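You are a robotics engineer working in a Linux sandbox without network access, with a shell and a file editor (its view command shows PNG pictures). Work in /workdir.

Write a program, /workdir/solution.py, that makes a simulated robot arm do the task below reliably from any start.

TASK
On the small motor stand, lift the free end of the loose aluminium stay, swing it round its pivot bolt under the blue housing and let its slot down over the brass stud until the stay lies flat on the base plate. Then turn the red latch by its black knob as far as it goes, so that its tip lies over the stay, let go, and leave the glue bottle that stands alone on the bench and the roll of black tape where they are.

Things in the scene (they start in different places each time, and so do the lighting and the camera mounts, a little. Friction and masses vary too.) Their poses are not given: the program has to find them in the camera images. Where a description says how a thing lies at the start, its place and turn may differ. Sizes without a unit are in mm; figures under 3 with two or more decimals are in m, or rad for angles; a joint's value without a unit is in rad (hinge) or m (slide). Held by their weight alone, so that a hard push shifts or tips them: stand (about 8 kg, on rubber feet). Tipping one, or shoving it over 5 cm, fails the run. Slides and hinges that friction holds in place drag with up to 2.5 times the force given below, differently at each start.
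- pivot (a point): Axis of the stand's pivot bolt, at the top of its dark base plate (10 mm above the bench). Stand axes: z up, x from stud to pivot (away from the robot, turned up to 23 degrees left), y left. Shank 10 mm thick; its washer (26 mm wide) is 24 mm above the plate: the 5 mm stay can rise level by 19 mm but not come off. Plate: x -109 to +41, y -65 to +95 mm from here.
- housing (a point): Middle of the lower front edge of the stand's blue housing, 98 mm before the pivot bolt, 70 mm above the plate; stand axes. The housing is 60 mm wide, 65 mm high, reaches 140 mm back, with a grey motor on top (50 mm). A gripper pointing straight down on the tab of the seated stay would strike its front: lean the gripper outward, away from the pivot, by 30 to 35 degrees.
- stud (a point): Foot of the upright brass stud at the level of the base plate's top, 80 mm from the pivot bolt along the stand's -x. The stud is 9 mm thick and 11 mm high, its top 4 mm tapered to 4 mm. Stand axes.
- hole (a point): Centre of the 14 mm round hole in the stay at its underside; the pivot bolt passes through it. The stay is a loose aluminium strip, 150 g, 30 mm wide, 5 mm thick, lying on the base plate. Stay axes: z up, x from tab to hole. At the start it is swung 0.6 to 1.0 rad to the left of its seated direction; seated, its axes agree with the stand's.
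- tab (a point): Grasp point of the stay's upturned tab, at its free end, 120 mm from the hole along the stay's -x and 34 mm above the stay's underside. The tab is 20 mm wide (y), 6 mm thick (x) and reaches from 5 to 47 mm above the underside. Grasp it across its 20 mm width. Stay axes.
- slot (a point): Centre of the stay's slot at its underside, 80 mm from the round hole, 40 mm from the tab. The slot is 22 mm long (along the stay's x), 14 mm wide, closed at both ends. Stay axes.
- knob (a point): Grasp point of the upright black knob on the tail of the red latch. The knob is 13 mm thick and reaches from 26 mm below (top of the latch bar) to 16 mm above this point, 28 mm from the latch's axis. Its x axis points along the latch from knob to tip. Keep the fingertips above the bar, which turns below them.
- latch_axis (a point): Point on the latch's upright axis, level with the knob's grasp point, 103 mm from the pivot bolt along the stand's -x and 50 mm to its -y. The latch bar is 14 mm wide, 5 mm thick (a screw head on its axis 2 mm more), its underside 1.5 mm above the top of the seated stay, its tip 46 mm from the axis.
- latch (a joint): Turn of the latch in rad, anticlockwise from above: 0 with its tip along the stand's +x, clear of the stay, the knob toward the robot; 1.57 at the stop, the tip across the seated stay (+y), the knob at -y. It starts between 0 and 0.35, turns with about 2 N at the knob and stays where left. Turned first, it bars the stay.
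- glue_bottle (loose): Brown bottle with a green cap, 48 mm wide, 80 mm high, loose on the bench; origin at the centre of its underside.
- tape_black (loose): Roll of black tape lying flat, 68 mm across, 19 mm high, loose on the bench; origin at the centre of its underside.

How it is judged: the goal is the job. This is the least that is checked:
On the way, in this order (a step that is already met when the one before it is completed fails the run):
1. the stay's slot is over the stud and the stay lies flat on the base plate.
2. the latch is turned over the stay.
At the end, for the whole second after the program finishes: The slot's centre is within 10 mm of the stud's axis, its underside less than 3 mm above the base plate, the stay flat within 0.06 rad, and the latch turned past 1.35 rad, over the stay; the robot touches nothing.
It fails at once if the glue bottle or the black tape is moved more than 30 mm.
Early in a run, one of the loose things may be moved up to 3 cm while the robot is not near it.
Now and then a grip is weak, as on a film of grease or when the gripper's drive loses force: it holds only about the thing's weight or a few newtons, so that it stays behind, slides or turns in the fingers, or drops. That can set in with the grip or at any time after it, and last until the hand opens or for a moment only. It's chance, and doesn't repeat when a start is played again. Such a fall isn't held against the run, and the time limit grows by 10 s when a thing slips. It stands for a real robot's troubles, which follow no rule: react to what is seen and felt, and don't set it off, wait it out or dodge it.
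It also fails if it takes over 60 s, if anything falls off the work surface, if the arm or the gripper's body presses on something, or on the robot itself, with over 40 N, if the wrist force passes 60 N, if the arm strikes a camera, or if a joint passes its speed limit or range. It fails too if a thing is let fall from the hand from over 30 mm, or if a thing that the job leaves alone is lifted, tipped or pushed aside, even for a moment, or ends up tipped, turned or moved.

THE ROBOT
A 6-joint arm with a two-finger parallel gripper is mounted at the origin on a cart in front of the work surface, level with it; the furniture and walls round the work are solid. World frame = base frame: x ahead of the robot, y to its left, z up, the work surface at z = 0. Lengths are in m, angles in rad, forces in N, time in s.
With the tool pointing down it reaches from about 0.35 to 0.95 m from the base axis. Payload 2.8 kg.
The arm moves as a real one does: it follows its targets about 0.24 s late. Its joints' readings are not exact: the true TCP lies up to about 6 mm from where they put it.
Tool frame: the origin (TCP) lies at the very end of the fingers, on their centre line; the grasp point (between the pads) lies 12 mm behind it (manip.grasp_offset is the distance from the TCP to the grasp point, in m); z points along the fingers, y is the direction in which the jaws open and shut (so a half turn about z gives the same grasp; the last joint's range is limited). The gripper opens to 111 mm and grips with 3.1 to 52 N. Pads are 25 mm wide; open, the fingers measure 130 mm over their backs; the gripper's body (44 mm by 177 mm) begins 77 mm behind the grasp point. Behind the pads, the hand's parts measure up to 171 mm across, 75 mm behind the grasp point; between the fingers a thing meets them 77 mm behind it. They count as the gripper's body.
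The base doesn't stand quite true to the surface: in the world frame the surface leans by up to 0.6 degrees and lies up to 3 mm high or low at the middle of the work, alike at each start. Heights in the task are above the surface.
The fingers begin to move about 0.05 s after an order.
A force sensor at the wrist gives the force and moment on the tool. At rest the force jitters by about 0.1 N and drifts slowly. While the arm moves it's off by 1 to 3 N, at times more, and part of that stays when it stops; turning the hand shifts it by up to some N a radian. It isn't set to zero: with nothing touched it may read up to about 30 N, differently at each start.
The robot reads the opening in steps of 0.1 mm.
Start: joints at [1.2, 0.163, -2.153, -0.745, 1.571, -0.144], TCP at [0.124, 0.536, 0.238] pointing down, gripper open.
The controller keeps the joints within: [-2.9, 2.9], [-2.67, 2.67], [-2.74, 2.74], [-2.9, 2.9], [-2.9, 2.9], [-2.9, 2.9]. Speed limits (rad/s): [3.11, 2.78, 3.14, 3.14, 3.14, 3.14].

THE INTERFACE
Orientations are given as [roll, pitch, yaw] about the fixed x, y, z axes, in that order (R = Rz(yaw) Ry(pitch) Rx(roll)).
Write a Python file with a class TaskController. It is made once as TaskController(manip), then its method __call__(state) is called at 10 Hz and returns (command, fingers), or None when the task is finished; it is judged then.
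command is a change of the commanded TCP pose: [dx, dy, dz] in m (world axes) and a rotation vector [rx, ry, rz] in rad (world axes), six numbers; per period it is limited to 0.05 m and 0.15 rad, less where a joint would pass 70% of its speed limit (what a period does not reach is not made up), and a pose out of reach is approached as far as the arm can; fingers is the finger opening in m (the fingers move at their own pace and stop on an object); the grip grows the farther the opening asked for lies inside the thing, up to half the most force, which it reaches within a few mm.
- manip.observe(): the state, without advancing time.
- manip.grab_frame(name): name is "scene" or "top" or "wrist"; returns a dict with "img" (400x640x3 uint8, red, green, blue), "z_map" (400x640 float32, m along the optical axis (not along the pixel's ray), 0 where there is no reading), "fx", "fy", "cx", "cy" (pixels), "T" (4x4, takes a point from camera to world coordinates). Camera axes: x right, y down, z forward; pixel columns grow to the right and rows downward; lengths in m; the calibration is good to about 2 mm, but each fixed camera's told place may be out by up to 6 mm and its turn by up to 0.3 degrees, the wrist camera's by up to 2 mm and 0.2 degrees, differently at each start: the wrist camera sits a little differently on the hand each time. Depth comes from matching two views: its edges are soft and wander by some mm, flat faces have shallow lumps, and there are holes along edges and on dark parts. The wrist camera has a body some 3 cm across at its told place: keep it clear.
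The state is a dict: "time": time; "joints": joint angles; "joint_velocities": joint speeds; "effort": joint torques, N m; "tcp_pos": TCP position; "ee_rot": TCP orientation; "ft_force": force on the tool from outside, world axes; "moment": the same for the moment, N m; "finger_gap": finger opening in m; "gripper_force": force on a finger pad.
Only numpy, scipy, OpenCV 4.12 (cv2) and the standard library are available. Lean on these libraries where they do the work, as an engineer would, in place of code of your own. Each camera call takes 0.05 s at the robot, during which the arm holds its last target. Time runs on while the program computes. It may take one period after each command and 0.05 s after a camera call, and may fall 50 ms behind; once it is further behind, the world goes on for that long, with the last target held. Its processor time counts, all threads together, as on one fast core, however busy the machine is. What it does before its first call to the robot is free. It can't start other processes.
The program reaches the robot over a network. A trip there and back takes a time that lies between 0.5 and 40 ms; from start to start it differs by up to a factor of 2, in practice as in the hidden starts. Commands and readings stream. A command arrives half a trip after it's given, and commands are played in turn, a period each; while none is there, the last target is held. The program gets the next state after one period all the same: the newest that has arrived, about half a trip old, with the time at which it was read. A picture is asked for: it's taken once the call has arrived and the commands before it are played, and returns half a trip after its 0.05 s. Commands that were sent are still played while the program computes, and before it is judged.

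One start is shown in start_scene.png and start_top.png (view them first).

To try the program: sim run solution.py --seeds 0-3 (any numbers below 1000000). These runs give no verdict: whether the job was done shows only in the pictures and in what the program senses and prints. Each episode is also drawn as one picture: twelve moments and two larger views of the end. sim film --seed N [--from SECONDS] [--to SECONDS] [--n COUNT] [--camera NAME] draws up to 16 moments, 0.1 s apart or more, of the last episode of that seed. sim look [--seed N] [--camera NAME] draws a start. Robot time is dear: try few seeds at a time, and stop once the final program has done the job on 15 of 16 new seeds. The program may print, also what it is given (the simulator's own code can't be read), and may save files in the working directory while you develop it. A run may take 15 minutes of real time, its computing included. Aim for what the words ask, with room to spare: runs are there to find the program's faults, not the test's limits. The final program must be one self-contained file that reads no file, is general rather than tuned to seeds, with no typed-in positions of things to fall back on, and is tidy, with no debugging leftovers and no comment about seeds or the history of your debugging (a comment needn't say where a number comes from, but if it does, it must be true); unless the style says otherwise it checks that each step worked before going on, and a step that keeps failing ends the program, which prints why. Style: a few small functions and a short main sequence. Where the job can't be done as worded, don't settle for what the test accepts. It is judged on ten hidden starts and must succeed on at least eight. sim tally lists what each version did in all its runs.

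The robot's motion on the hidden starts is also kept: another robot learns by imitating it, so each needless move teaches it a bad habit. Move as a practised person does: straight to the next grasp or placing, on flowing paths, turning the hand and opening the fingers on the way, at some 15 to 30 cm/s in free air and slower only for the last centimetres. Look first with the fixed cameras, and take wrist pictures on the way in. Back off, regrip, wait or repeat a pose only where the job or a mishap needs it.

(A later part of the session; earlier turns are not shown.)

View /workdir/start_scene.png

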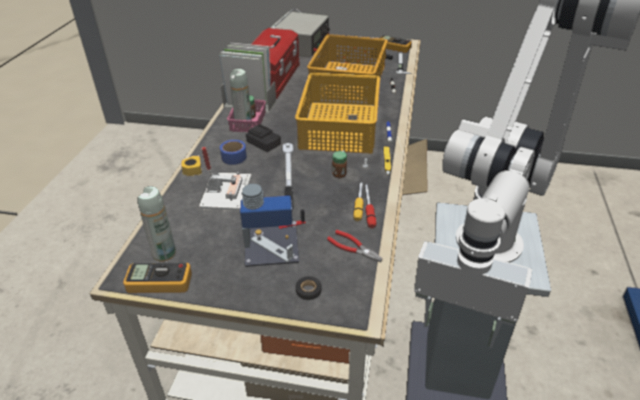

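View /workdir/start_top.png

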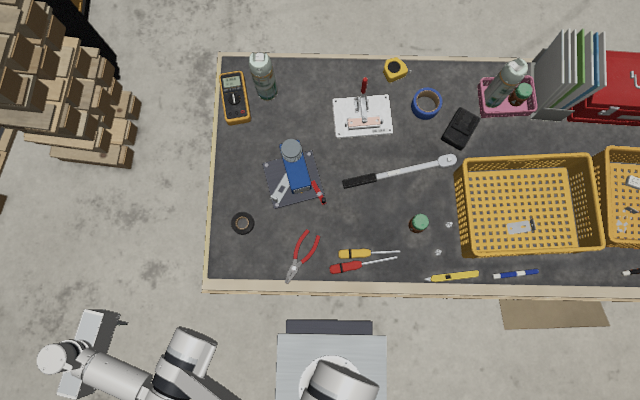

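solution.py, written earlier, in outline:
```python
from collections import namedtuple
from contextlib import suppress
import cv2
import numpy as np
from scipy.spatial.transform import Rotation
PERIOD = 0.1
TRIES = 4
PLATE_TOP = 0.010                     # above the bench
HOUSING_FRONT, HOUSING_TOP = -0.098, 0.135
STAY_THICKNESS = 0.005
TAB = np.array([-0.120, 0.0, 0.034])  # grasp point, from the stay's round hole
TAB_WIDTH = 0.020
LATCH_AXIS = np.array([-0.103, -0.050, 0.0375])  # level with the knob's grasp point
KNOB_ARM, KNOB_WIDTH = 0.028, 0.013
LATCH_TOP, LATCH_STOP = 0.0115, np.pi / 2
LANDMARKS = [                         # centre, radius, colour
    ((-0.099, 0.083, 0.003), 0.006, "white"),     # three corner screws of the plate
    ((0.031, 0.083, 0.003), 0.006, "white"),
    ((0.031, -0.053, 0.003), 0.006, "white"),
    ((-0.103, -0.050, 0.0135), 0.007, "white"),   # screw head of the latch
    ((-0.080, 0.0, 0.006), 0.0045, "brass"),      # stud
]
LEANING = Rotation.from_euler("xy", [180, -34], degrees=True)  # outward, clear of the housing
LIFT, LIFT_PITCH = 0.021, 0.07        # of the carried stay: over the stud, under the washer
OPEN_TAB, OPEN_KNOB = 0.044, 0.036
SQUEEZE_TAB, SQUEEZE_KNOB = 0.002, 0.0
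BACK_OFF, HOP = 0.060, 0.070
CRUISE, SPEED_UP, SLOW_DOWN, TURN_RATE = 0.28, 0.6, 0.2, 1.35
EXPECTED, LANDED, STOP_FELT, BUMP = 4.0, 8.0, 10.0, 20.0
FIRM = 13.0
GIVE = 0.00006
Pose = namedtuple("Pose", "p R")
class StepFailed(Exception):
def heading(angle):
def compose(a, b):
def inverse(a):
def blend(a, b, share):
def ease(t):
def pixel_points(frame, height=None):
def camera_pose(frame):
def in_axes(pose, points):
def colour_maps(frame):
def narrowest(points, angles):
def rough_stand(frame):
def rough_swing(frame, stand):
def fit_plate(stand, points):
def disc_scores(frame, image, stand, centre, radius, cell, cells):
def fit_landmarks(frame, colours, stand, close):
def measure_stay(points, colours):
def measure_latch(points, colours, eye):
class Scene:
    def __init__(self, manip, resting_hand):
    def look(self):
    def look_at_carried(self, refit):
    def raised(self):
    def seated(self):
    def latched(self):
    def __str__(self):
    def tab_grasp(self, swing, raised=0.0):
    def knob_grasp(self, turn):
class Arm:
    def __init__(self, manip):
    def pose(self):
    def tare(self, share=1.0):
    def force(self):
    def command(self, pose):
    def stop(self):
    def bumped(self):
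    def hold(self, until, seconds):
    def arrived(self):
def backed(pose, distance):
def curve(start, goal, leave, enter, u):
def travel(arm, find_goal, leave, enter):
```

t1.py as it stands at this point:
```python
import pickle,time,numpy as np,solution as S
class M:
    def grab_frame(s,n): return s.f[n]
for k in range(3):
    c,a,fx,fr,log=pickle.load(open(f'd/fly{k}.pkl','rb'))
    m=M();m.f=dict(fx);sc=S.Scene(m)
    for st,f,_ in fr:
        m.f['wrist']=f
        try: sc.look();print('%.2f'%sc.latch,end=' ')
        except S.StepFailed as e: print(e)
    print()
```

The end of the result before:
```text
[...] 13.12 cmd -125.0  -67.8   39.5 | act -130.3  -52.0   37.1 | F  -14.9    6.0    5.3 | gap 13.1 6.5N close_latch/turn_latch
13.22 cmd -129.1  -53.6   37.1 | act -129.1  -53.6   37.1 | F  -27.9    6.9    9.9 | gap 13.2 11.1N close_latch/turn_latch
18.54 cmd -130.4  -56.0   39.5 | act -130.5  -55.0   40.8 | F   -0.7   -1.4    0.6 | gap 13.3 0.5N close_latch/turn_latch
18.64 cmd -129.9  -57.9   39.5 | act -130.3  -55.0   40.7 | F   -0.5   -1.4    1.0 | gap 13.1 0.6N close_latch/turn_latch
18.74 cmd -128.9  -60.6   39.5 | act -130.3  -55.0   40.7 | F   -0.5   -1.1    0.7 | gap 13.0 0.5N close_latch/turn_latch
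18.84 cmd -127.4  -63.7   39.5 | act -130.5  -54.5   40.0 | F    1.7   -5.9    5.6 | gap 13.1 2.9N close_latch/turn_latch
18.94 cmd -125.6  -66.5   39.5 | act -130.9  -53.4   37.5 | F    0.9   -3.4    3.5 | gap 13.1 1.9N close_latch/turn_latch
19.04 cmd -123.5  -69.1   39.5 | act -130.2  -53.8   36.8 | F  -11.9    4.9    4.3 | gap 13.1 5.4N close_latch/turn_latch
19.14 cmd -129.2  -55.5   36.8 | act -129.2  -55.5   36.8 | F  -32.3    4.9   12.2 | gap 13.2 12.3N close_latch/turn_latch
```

```bash
cd /workdir; cat > kin.py <<'E'
import pickle,numpy as np
from scipy.spatial.transform import Rotation as Rot
from scipy.optimize import least_squares
np.set_printoptions(precision=4,suppress=True,linewidth=200)
D=[st for k in range(3) for st,_,_ in pickle.load(open(f'd/fly{k}.pkl','rb'))[4]]
Q=np.array([s['joints'] for s in D]);P=np.array([s['tcp_pos'] for s in D]);R=Rot.from_euler('xyz',[s['ee_rot'] for s in D])
print(Q.min(0),Q.max(0))
q0=Q[0]
def fk(x,Q):
    Q=np.atleast_2d(Q);p=np.tile(P[0],(len(Q),1));r=Rot.from_quat(np.tile(R[0].as_quat(),(len(Q),1)))
    for j in range(5,-1,-1):
        w=x[6*j:6*j+3];w=w/np.linalg.norm(w);c=x[6*j+3:6*j+6];g=Rot.from_rotvec((Q[:,j]-q0[j])[:,None]*w)
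        p=g.apply(p-c)+c;r=g*r
    return p,r
def res(x):
    p,r=fk(x,Q);return np.r_[(p-P).ravel(),(r*R.inv()).as_rotvec().ravel(),1e-5*(x-x0)]
t=np.array([-np.sin(1.2),np.cos(1.2),0]);rr=np.array([np.cos(1.2),np.sin(1.2),0])
best=None
for s5 in (1,-1):
    x0=np.r_[0,0,1,0,0,0,t,0,0,.2,-t,*(rr*.1+[0,0,.7]),t,*(rr*.45+[0,0,.5]),rr*s5,.12,.53,.5,0,0,-1,.12,.53,.3]
    o=least_squares(res,x0)
    if best is None or o.cost<best.cost: best=o
x=best.x;print(best.cost)
for j in range(6):
    w=x[6*j:6*j+3];w/=np.linalg.norm(w);c=x[6*j+3:6*j+6];B=np.array([rr,t,[0,0,1]]);print(j,B@w,B@c)
pickle.dump((x,q0,P[0],R[0]),open('d/kin.pk','wb'))
E
python3 kin.py; grep -n "" d/log_568_210.txt | sed -n '60,105p'
```

View /workdir/pics/film_13_3.png

```text
[-0.2796  0.15   -2.6706 -2.8151  1.0088 -1.0584] [ 1.1996  1.1941 -2.1538 -0.7445  2.0816  1.3667]
1.4045735595085805e-12
0 [-0.  0.  1.] [ 0.  0. -0.]
1 [0.0004 1.     0.    ] [ 0.     -0.      0.2974]
2 [-0.0004 -1.     -0.    ] [0.0676 0.     0.708 ]
3 [0.0004 1.     0.    ] [0.325  0.0001 0.4701]
4 [ 1.     -0.0004 -0.0016] [0.5374 0.0789 0.4697]
5 [-0.0016  0.     -1.    ] [0.544  0.0789 0.3   ]
60: 5.97 cmd -117.5   -2.0   51.9 | act -114.4    4.2   56.6 | F    0.9    0.4   -0.1 | gap 19.6 26.0N seat_stay/lower_stay
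61: 6.08 cmd -118.0   -3.8   49.5 | act -114.8    2.9   56.8 | F    1.5    0.0    0.4 | gap 19.6 26.0N seat_stay/lower_stay
62: 6.17 cmd -118.4   -3.9   46.6 | act -115.4    1.6   56.1 | F    2.2   -0.4    1.0 | gap 19.6 26.0N seat_stay/lower_stay
63: 6.28 cmd -118.8   -3.9   43.6 | act -116.8   -0.1   54.3 | F    3.7    0.9    0.8 | gap 19.6 26.0N seat_stay/lower_stay
64: 6.38 cmd -119.2   -3.9   40.8 | act -119.1   -2.0   51.1 | F    3.2    0.9    0.1 | gap 19.6 26.0N seat_stay/lower_stay
65: 6.47 cmd -119.6   -3.9   38.4 | act -119.5   -2.9   47.8 | F    3.3    0.3    0.9 | gap 19.6 26.0N seat_stay/lower_stay
66: 6.58 cmd -119.8   -3.9   36.7 | act -119.0   -3.2   44.5 | F    3.3    0.8    1.0 | gap 19.6 26.0N seat_stay/lower_stay
67: 6.67 cmd -119.9   -3.9   36.1 | act -117.6   -3.0   41.9 | F    3.4    0.9    0.9 | gap 19.6 26.0N seat_stay/lower_stay
68: 6.78 cmd -116.2   -3.1   40.3 | act -116.2   -3.1   40.3 | F  -30.9   -1.4   10.6 | gap 19.6 26.0N seat_stay/lower_stay
69: 6.88 cmd -116.2   -3.1   40.3 | act -115.7   -3.1   39.1 | F  -38.4   -0.5   14.0 | gap 19.6 26.0N let_go/hold
70: 6.97 cmd -116.2   -3.1   40.3 | act -114.3   -3.2   38.9 | F    3.8    0.4    2.8 | gap 20.5 0.0N let_go/hold
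71: 7.08 cmd -118.2   -3.3   43.4 | act -111.8   -3.2   38.5 | F    0.0    0.0    0.0 | gap 30.1 0.0N close_latch/reach
72: 7.17 cmd -123.1   -4.4   50.9 | act -109.1   -3.3   40.8 | F    0.1    0.2   -0.3 | gap 35.3 0.0N close_latch/reach
73: 7.28 cmd -130.4   -8.7   62.3 | act -107.1   -3.4   43.4 | F    0.1    0.3   -0.3 | gap 36.0 0.0N close_latch/reach
74: 7.38 cmd -138.7  -19.2   74.8 | act -108.6   -1.3   45.4 | F    0.3    0.7    0.1 | gap 36.0 0.0N close_latch/reach
75: 7.47 cmd -144.1  -33.9   82.2 | act -113.9   -0.1   48.4 | F    1.0    0.7   -0.4 | gap 36.0 0.0N close_latch/reach
76: 7.58 cmd -145.8  -49.2   83.5 | act -119.5   -3.5   56.5 | F    0.3    0.5   -0.4 | gap 36.0 0.0N close_latch/reach
77: 7.67 cmd -144.2  -62.0   78.9 | act -124.8  -11.6   66.0 | F   -0.4    0.0    0.5 | gap 36.0 0.0N close_latch/reach
78: 7.78 cmd -140.4  -69.5   70.4 | act -128.3  -23.5   76.2 | F   -0.9   -0.3    0.7 | gap 36.0 0.0N close_latch/reach
79:   LOOK stud [488.4 193.   16.1] rot [ -0.  -5. 226.] swing -0.025 lift -0.1 latch 0.26
80: 7.88 cmd -139.3  -66.6   60.8 | act -132.5  -36.3   78.2 | F   -0.3   -0.4    0.9 | gap 36.0 0.0N close_latch/reach
81: 8.06 cmd -136.5  -63.9   53.4 | act -130.4  -57.0   75.8 | F    0.4   -0.4   -0.2 | gap 36.0 0.0N close_latch/reach
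82: 8.16 cmd -133.9  -61.4   47.6 | act -129.8  -61.5   73.9 | F    0.3   -0.1   -0.1 | gap 36.0 0.0N close_latch/reach
83: 8.26 cmd -131.9  -59.4   43.4 | act -129.3  -61.7   69.1 | F   -0.5    0.9    0.1 | gap 36.0 0.0N close_latch/reach
84: 8.36 cmd -130.6  -58.1   40.8 | act -125.9  -62.1   63.9 | F    0.7    0.3    0.3 | gap 36.0 0.0N close_latch/reach
85: 8.46 cmd -130.1  -57.2   39.5 | act -123.6  -62.4   56.8 | F    0.2    0.2   -0.1 | gap 36.0 0.0N close_latch/reach
86: 8.56 cmd -130.1  -57.2   39.5 | act -122.5  -60.1   49.8 | F    0.0    0.0    0.0 | gap 36.0 0.0N grip/hold
87: 8.66 cmd -130.1  -57.2   39.5 | act -121.8  -57.7   44.1 | F   -0.5    0.6    0.3 | gap 35.1 0.0N grip/hold
88: 8.76 cmd -130.1  -57.2   39.5 | act -121.0  -56.1   41.8 | F   -0.8    0.7    0.2 | gap 25.6 0.0N grip/hold
89: 8.86 cmd -130.1  -57.2   39.5 | act -120.4  -55.1   41.8 | F  -10.4    2.1    2.5 | gap 15.4 3.5N grip/hold
90: 8.96 cmd -130.1  -57.2   39.5 | act -120.3  -54.7   41.7 | F   -8.1    1.9    2.5 | gap 13.3 2.8N grip/hold
91: 9.06 cmd -130.1  -57.2   39.5 | act -120.1  -54.7   41.7 | F   -8.9    1.8    3.0 | gap 13.1 3.0N grip/hold
92: 9.16 cmd -130.1  -57.2   39.5 | act -120.0  -54.7   41.6 | F   -8.6    1.7    3.1 | gap 13.1 2.8N grip/hold
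93: 9.26 cmd -130.1  -57.2   39.5 | act -120.0  -54.7   41.6 | F   -8.2    1.9    2.9 | gap 13.1 2.7N grip/hold
94: 9.36 cmd -129.9  -58.2   39.5 | act -119.9  -54.7   41.6 | F   -7.7    1.9    2.7 | gap 13.1 2.6N close_latch/turn_latch
95: 9.46 cmd -129.5  -60.1   39.5 | act -119.9  -54.7   41.6 | F   -8.4    1.8    3.0 | gap 13.1 2.7N close_latch/turn_latch
96: 9.56 cmd -128.4  -62.9   39.5 | act -119.9  -54.7   41.6 | F   -8.3    1.5    3.2 | gap 13.1 2.7N close_latch/turn_latch
97: 9.66 cmd -126.7  -65.8   39.5 | act -120.1  -54.2   40.7 | F   -0.1   -1.7    2.8 | gap 13.0 1.1N close_latch/turn_latch
98: 9.76 cmd -124.7  -68.4   39.5 | act -120.1  -53.9   38.7 | F   -4.2    1.8    3.6 | gap 13.0 1.7N close_latch/turn_latch
99: 9.86 cmd -122.5  -71.0   39.5 | act -118.5  -56.0   38.7 | F  -10.8    1.4    2.8 | gap 13.1 3.6N close_latch/turn_latch
100: 9.96 cmd -119.9  -73.1   39.5 | act -116.8  -58.9   38.7 | F   -9.5    0.6    1.3 | gap 13.1 3.0N close_latch/turn_latch
101:10.06 cmd -117.1  -74.9   39.5 | act -115.3  -61.6   38.7 | F   -8.2    0.8    0.5 | gap 13.1 2.6N close_latch/turn_latch
102:10.16 cmd -114.0  -76.3   39.5 | act -114.2  -63.6   38.8 | F   -4.0    2.0   -0.8 | gap 13.1 1.7N close_latch/turn_latch
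103:10.26 cmd -110.8  -77.4   39.5 | act -112.1  -65.8   38.7 | F   -7.5   -1.2    2.1 | gap 13.1 2.3N close_latch/turn_latch
104:10.36 cmd -107.9  -78.0   39.5 | act -109.3  -67.9   38.7 | F   -6.9   -0.5    1.0 | gap 13.1 2.0N close_latch/turn_latch
105:10.46 cmd -105.8  -78.3   39.5 | act -106.3  -69.7   38.8 | F   -7.2   -0.5    1.2 | gap 13.1 1.9N close_latch/turn_latch
```

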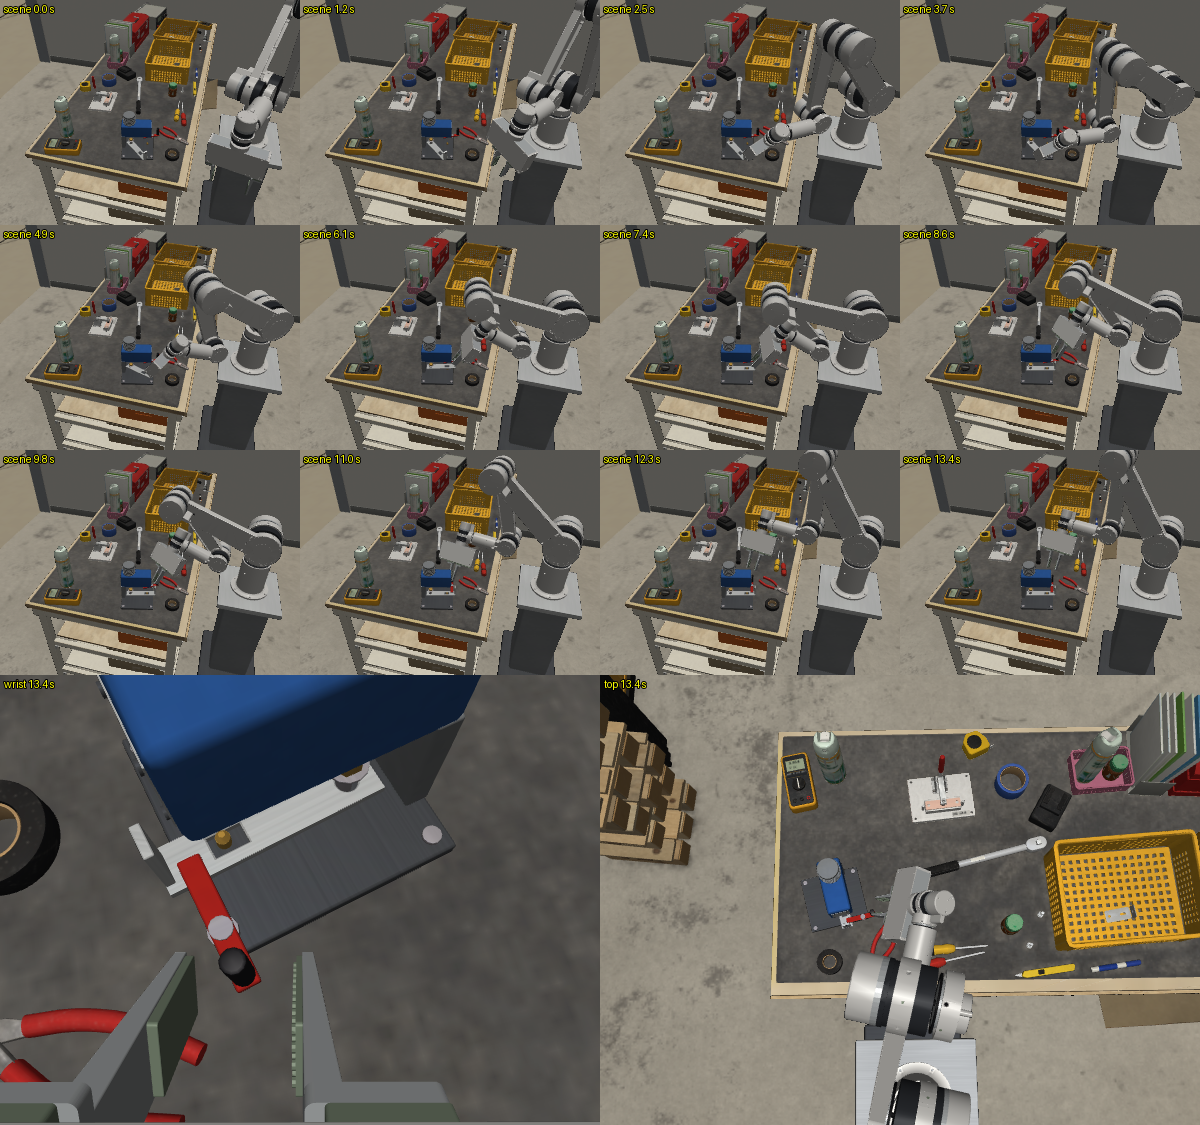

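```bash
cd /workdir; cat > ik.py <<'E'
import pickle,numpy as np
from scipy.spatial.transform import Rotation as Rot
np.set_printoptions(precision=3,suppress=True,linewidth=200)
H,L1,L2,D4,D5,D6=.2974,.4161,.3505,.0789,.2190,.2319
def ik(tcp,R):
    M=R.as_matrix();z=M[:,2];w=tcp-D6*z
    q1=np.arctan2(w[1],w[0])-np.arcsin(D4/np.hypot(w[0],w[1]))
    r=np.array([np.cos(q1),np.sin(q1),0]);t=np.array([-r[1],r[0],0])
    a=np.cross(z,t);a/=np.linalg.norm(a)   # axis 5
    e=w-D5*a;x,h=e@r,e[2]-H;d=np.hypot(x,h)
    el=np.arccos((d*d-L1*L1-L2*L2)/(2*L1*L2))
    q2=np.arctan2(x,h)-np.arctan2(L2*np.sin(el),L1+L2*np.cos(el))
    q4=np.arctan2(a@r,a[2])-q2-el
    return np.array([q1,q2,-el,q4,np.arccos(z@t)]),e,x
if __name__=='__main__':
    D=[st for k in range(1) for st,_,_ in pickle.load(open(f'd/fly{k}.pkl','rb'))[4]]
    for s in D[::25]: print(s['joints'],ik(s['tcp_pos'],Rot.from_euler('xyz',s['ee_rot']))[0])
    def pose(px,py,yaw,loc,h,lean,back=0):
        R=Rot.from_euler('xyz',[np.pi,-np.radians(lean),yaw+h]);p=np.array([px,py,.014])+Rot.from_euler('z',yaw).apply(loc)
        return p+R.apply([0,0,.0115-back]),R
    for px,py,yaw in [(.568,.21,.23),(.56,.1,0),(.56,.1,.2),(.56,.1,.4),(.56,.25,.4),(.56,.25,0),(.6,.1,.2),(.62,.15,0),(.68,.2,.2)]:
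        print(px,py,yaw)
        for lean in (34,30,26,22):
            o=[]
            for loc,h,b in (([-.12*np.cos(.3),.12*np.sin(.3),.055],-.3,0),([-.12,0,.034],0,0),([-.12,0,.034],0,.05),([-.131,-.055,.04],.2,.06),([-.131,-.055,.04],.2,0),([-.123,-.07,.04],.7,0),([-.103,-.078,.04],1.2,.06)):
                q,e,x=ik(*pose(px,py,yaw,loc,h,lean,b));o.append('%.2f %.2f'%(q[2],q[3]))
            print('   ',lean,' | '.join(o))
E
python3 ik.py; python3 - <<'E'
import pickle,sys
sys.path.insert(0,'/workdir')
import solution as S
for k in range(4):
    s=S.rough_stand(pickle.load(open(f'/workdir/d/start{k}.pkl','rb'))[1]['top']);print(s.p,s.R.as_rotvec())
E
```

```text
[ 1.2    0.163 -2.154 -0.744  1.571 -0.144] [ 1.2    0.164 -2.153 -0.744  1.571]
[ 0.639  0.538 -2.319 -1.417  1.03   1.282] [ 0.64   0.538 -2.319 -1.416  2.111]
[ 0.537  0.756 -2.26  -1.6    1.018  1.283] [ 0.537  0.756 -2.259 -1.599  2.123]
[ 0.199  1.167 -2.609 -2.769  1.469  0.159] [ 0.2    1.166 -2.609 -2.768  1.673]
0.568 0.21 0.23
    34 -2.48 -2.69 | -2.48 -2.90 | -2.62 -3.00 | -2.73 -3.09 | -2.55 -2.95 | -2.60 -2.53 | -2.53 -1.41
    30 -2.51 -2.58 | -2.51 -2.78 | -2.64 -2.85 | -2.75 -2.92 | -2.58 -2.83 | -2.61 -2.43 | -2.52 -1.43
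    26 -2.53 -2.45 | -2.53 -2.66 | -2.66 -2.67 | -2.75 -2.72 | -2.60 -2.70 | -2.61 -2.33 | -2.52 -1.44
    22 -2.53 -2.32 | -2.55 -2.51 | -2.66 -2.48 | -2.75 -2.50 | -2.61 -2.55 | -2.60 -2.23 | -2.51 -1.43
0.56 0.1 0
    34 -2.56 -2.80 | -2.54 -3.06 | -2.68 -3.20 | -2.80 -3.42 | -2.61 -3.17 | -2.70 -2.80 | -2.66 -1.55
    30 -2.58 -2.70 | -2.58 -2.96 | -2.72 -3.06 | -2.83 -3.27 | -2.65 -3.07 | -2.71 -2.70 | -2.66 -1.57
    26 -2.60 -2.57 | -2.61 -2.83 | -2.74 -2.89 | -2.85 -3.07 | -2.68 -2.94 | -2.71 -2.59 | -2.65 -1.57
    22 -2.62 -2.44 | -2.63 -2.69 | -2.75 -2.68 | -2.85 -2.82 | -2.70 -2.79 | -2.71 -2.47 | -2.64 -1.57
0.56 0.1 0.2
    34 -2.58 -2.99 | -2.56 -3.09 | -2.71 -3.25 | -2.82 -3.18 | -2.63 -3.01 | -2.68 -2.36 | -2.49 -1.14
    30 -2.61 -2.88 | -2.60 -2.98 | -2.74 -3.10 | -2.84 -3.01 | -2.66 -2.90 | -2.67 -2.30 | -2.50 -1.20
    26 -2.64 -2.75 | -2.63 -2.85 | -2.76 -2.92 | -2.84 -2.80 | -2.68 -2.77 | -2.67 -2.23 | -2.51 -1.24
    22 -2.65 -2.59 | -2.65 -2.70 | -2.77 -2.71 | -2.82 -2.57 | -2.69 -2.63 | -2.66 -2.15 | -2.51 -1.28
0.56 0.1 0.4
    34 -2.60 -3.08 | -2.59 -3.00 | -2.74 -3.13 | -2.80 -2.70 | -2.64 -2.71 | -2.59 -1.88 | -2.30 -0.84
    30 -2.63 -2.96 | -2.62 -2.89 | -2.76 -2.98 | -2.79 -2.55 | -2.65 -2.61 | -2.59 -1.87 | -2.33 -0.92
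    26 -2.66 -2.82 | -2.64 -2.76 | -2.77 -2.80 | -2.78 -2.39 | -2.65 -2.49 | -2.58 -1.85 | -2.35 -0.99
    22 -2.68 -2.66 | -2.65 -2.62 | -2.77 -2.59 | -2.76 -2.22 | -2.65 -2.37 | -2.57 -1.83 | -2.37 -1.06
0.56 0.25 0.4
    34 -2.48 -2.75 | -2.47 -2.87 | -2.61 -2.97 | -2.71 -2.92 | -2.54 -2.83 | -2.57 -2.30 | -2.42 -1.20
    30 -2.51 -2.63 | -2.50 -2.76 | -2.64 -2.82 | -2.72 -2.75 | -2.56 -2.71 | -2.57 -2.22 | -2.42 -1.24
    26 -2.52 -2.50 | -2.53 -2.63 | -2.65 -2.64 | -2.72 -2.56 | -2.58 -2.58 | -2.56 -2.14 | -2.42 -1.27
    22 -2.53 -2.35 | -2.54 -2.48 | -2.65 -2.45 | -2.71 -2.36 | -2.58 -2.44 | -2.55 -2.06 | -2.42 -1.29
0.56 0.25 0
    34 -2.41 -2.30 | -2.43 -2.69 | -2.56 -2.72 | -2.68 -3.09 | -2.52 -2.96 | -2.56 -2.87 | -2.69 -2.11
    30 -2.42 -2.20 | -2.46 -2.59 | -2.58 -2.59 | -2.71 -2.93 | -2.55 -2.84 | -2.59 -2.76 | -2.68 -2.03
    26 -2.43 -2.11 | -2.48 -2.47 | -2.59 -2.44 | -2.73 -2.74 | -2.58 -2.71 | -2.61 -2.63 | -2.66 -1.94
    22 -2.43 -2.01 | -2.49 -2.34 | -2.58 -2.27 | -2.73 -2.52 | -2.59 -2.57 | -2.61 -2.49 | -2.64 -1.85
0.6 0.1 0.2
    34 -2.50 -2.81 | -2.49 -2.89 | -2.63 -2.99 | -2.72 -2.87 | -2.55 -2.80 | -2.57 -2.20 | -2.38 -1.11
    30 -2.53 -2.69 | -2.52 -2.77 | -2.66 -2.84 | -2.73 -2.70 | -2.57 -2.68 | -2.56 -2.14 | -2.39 -1.16
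    26 -2.55 -2.55 | -2.54 -2.64 | -2.67 -2.66 | -2.72 -2.52 | -2.58 -2.55 | -2.56 -2.07 | -2.40 -1.20
    22 -2.56 -2.40 | -2.55 -2.50 | -2.67 -2.46 | -2.71 -2.32 | -2.59 -2.41 | -2.55 -2.00 | -2.40 -1.23
0.62 0.15 0
    34 -2.39 -2.45 | -2.40 -2.72 | -2.53 -2.77 | -2.65 -2.95 | -2.48 -2.84 | -2.52 -2.57 | -2.52 -1.62
    30 -2.41 -2.34 | -2.42 -2.60 | -2.55 -2.63 | -2.67 -2.78 | -2.51 -2.72 | -2.53 -2.46 | -2.51 -1.60
    26 -2.42 -2.22 | -2.44 -2.48 | -2.56 -2.47 | -2.67 -2.59 | -2.53 -2.59 | -2.54 -2.35 | -2.50 -1.57
    22 -2.42 -2.10 | -2.46 -2.34 | -2.56 -2.29 | -2.66 -2.38 | -2.54 -2.44 | -2.54 -2.23 | -2.49 -1.54
0.68 0.2 0.2
    34 -2.24 -2.34 | -2.25 -2.49 | -2.38 -2.53 | -2.47 -2.52 | -2.31 -2.49 | -2.32 -2.12 | -2.22 -1.25
    30 -2.25 -2.23 | -2.27 -2.37 | -2.39 -2.38 | -2.48 -2.37 | -2.33 -2.37 | -2.32 -2.03 | -2.22 -1.25
    26 -2.26 -2.11 | -2.28 -2.25 | -2.39 -2.23 | -2.47 -2.21 | -2.34 -2.25 | -2.32 -1.94 | -2.21 -1.25
    22 -2.26 -1.98 | -2.28 -2.11 | -2.38 -2.07 | -2.45 -2.04 | -2.34 -2.12 | -2.31 -1.85 | -2.20 -1.24
[0.55823361 0.20403702 0.01      ] [0.   0.   0.23]
[0.65432105 0.10581081 0.01      ] [0.   0.   0.04]
[0.62433184 0.23001248 0.01      ] [0.   0.   0.38]
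[0.62260459 0.15103413 0.01      ] [0.   0.   0.01]
```

```bash
cd /workdir; for s in $(seq 22 49); do sim look --seed $s --camera top >/dev/null; done; cat > dist.py <<'E'
import pickle,cv2,numpy as np,solution as S,glob
from ik import *
f=pickle.load(open('d/start0.pkl','rb'))[1]['top']
sift=cv2.SIFT_create(contrastThreshold=.02);m=np.zeros((400,640),'u1');m[55:285,215:470]=255
g=lambda i:cv2.cvtColor(i,cv2.COLOR_RGB2GRAY)
k0,d0=sift.detectAndCompute(g(f['img']),m);out=[]
for i in range(1,41):
    im=cv2.imread(f'pics/look_{i}.png')[...,::-1].copy();k,d=sift.detectAndCompute(g(im),None)
    mt=[a for a,b in cv2.BFMatcher().knnMatch(d0,d,2) if a.distance<.75*b.distance]
    A,_=cv2.estimateAffine2D(np.float32([k[a.trainIdx].pt for a in mt]),np.float32([k0[a.queryIdx].pt for a in mt]),ransacReprojThreshold=1.5)
    F=dict(f);F['img']=cv2.warpAffine(im,A,(640,400));F['z_map']=np.zeros_like(f['z_map'])
    P=S.pixel_points(F,.145);z=((P-f['T'][:3,3])@f['T'][:3,2]).astype('f4');F['z_map'][60:260,215:350]=z[60:260,215:350]
    s=S.rough_stand(F);y=s.R.as_rotvec()[2];o=[]
    for lean in (34,30,27):
        R=Rot.from_euler('xyz',[np.pi,-np.radians(lean),y]);o.append(ik(s.p+s.R.apply([-.116,0,.038])+R.apply([0,0,.0115]),R)[0][3])
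    out.append([i+9,s.p[0]+.004,s.p[1],y,*o])
out=np.array(out);print(out[np.argsort(out[:,4])]);np.save('d/dist.npy',out)
E
python3 dist.py
```

```text
[[34.     0.566  0.221  0.26  -2.887 -2.773 -2.677]
 [48.     0.585  0.179  0.28  -2.876 -2.76  -2.664]
 [16.     0.603  0.153  0.13  -2.823 -2.708 -2.612]
 [45.     0.602  0.161  0.33  -2.811 -2.695 -2.598]
 [23.     0.6    0.157  0.06  -2.81  -2.696 -2.601]
 [30.     0.621  0.079  0.24  -2.785 -2.669 -2.572]
 [27.     0.606  0.181  0.13  -2.768 -2.653 -2.558]
 [37.     0.622  0.087  0.28  -2.764 -2.647 -2.552]
 [44.     0.608  0.174  0.39  -2.759 -2.642 -2.546]
 [49.     0.61   0.198  0.24  -2.747 -2.63  -2.534]
 [18.     0.613  0.155  0.01  -2.739 -2.626 -2.532]
 [40.     0.638  0.094  0.03  -2.728 -2.612 -2.516]
 [33.     0.599  0.22   0.1   -2.708 -2.595 -2.501]
 [29.     0.624  0.173  0.11  -2.706 -2.59  -2.495]
 [28.     0.641  0.1    0.    -2.702 -2.586 -2.491]
 [17.     0.65   0.077  0.15  -2.687 -2.569 -2.473]
 [11.     0.622  0.182  0.01  -2.657 -2.544 -2.451]
 [32.     0.652  0.137  0.14  -2.649 -2.532 -2.436]
 [47.     0.627  0.189  0.02  -2.631 -2.517 -2.425]
 [26.     0.643  0.192  0.28  -2.629 -2.512 -2.416]
 [12.     0.621  0.21   0.05  -2.627 -2.514 -2.422]
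 [20.     0.64   0.204  0.21  -2.622 -2.505 -2.41 ]
 [38.     0.66   0.163  0.26  -2.591 -2.474 -2.379]
 [42.     0.663  0.151  0.28  -2.584 -2.467 -2.372]
 [46.     0.666  0.161  0.25  -2.572 -2.454 -2.36 ]
 [19.     0.629  0.217  0.01  -2.564 -2.453 -2.362]
 [10.     0.663  0.174  0.06  -2.547 -2.432 -2.339]
 [35.     0.664  0.193  0.38  -2.532 -2.415 -2.321]
 [36.     0.687  0.12   0.15  -2.531 -2.414 -2.32 ]
 [13.     0.665  0.201  0.11  -2.52  -2.405 -2.312]
 [39.     0.682  0.18   0.12  -2.495 -2.38  -2.287]
 [41.     0.688  0.157  0.32  -2.481 -2.365 -2.272]
 [22.     0.698  0.128  0.26  -2.473 -2.356 -2.263]
 [25.     0.707  0.077  0.16  -2.472 -2.356 -2.263]
 [24.     0.685  0.202  0.2   -2.472 -2.356 -2.263]
 [31.     0.712  0.108  0.19  -2.443 -2.327 -2.235]
 [14.     0.703  0.14   0.34  -2.426 -2.311 -2.219]
 [21.     0.712  0.154  0.    -2.394 -2.281 -2.19 ]
 [43.     0.71   0.076  0.34  -2.392 -2.279 -2.19 ]
 [15.     0.684  0.229  0.01  -2.376 -2.265 -2.177]]
```

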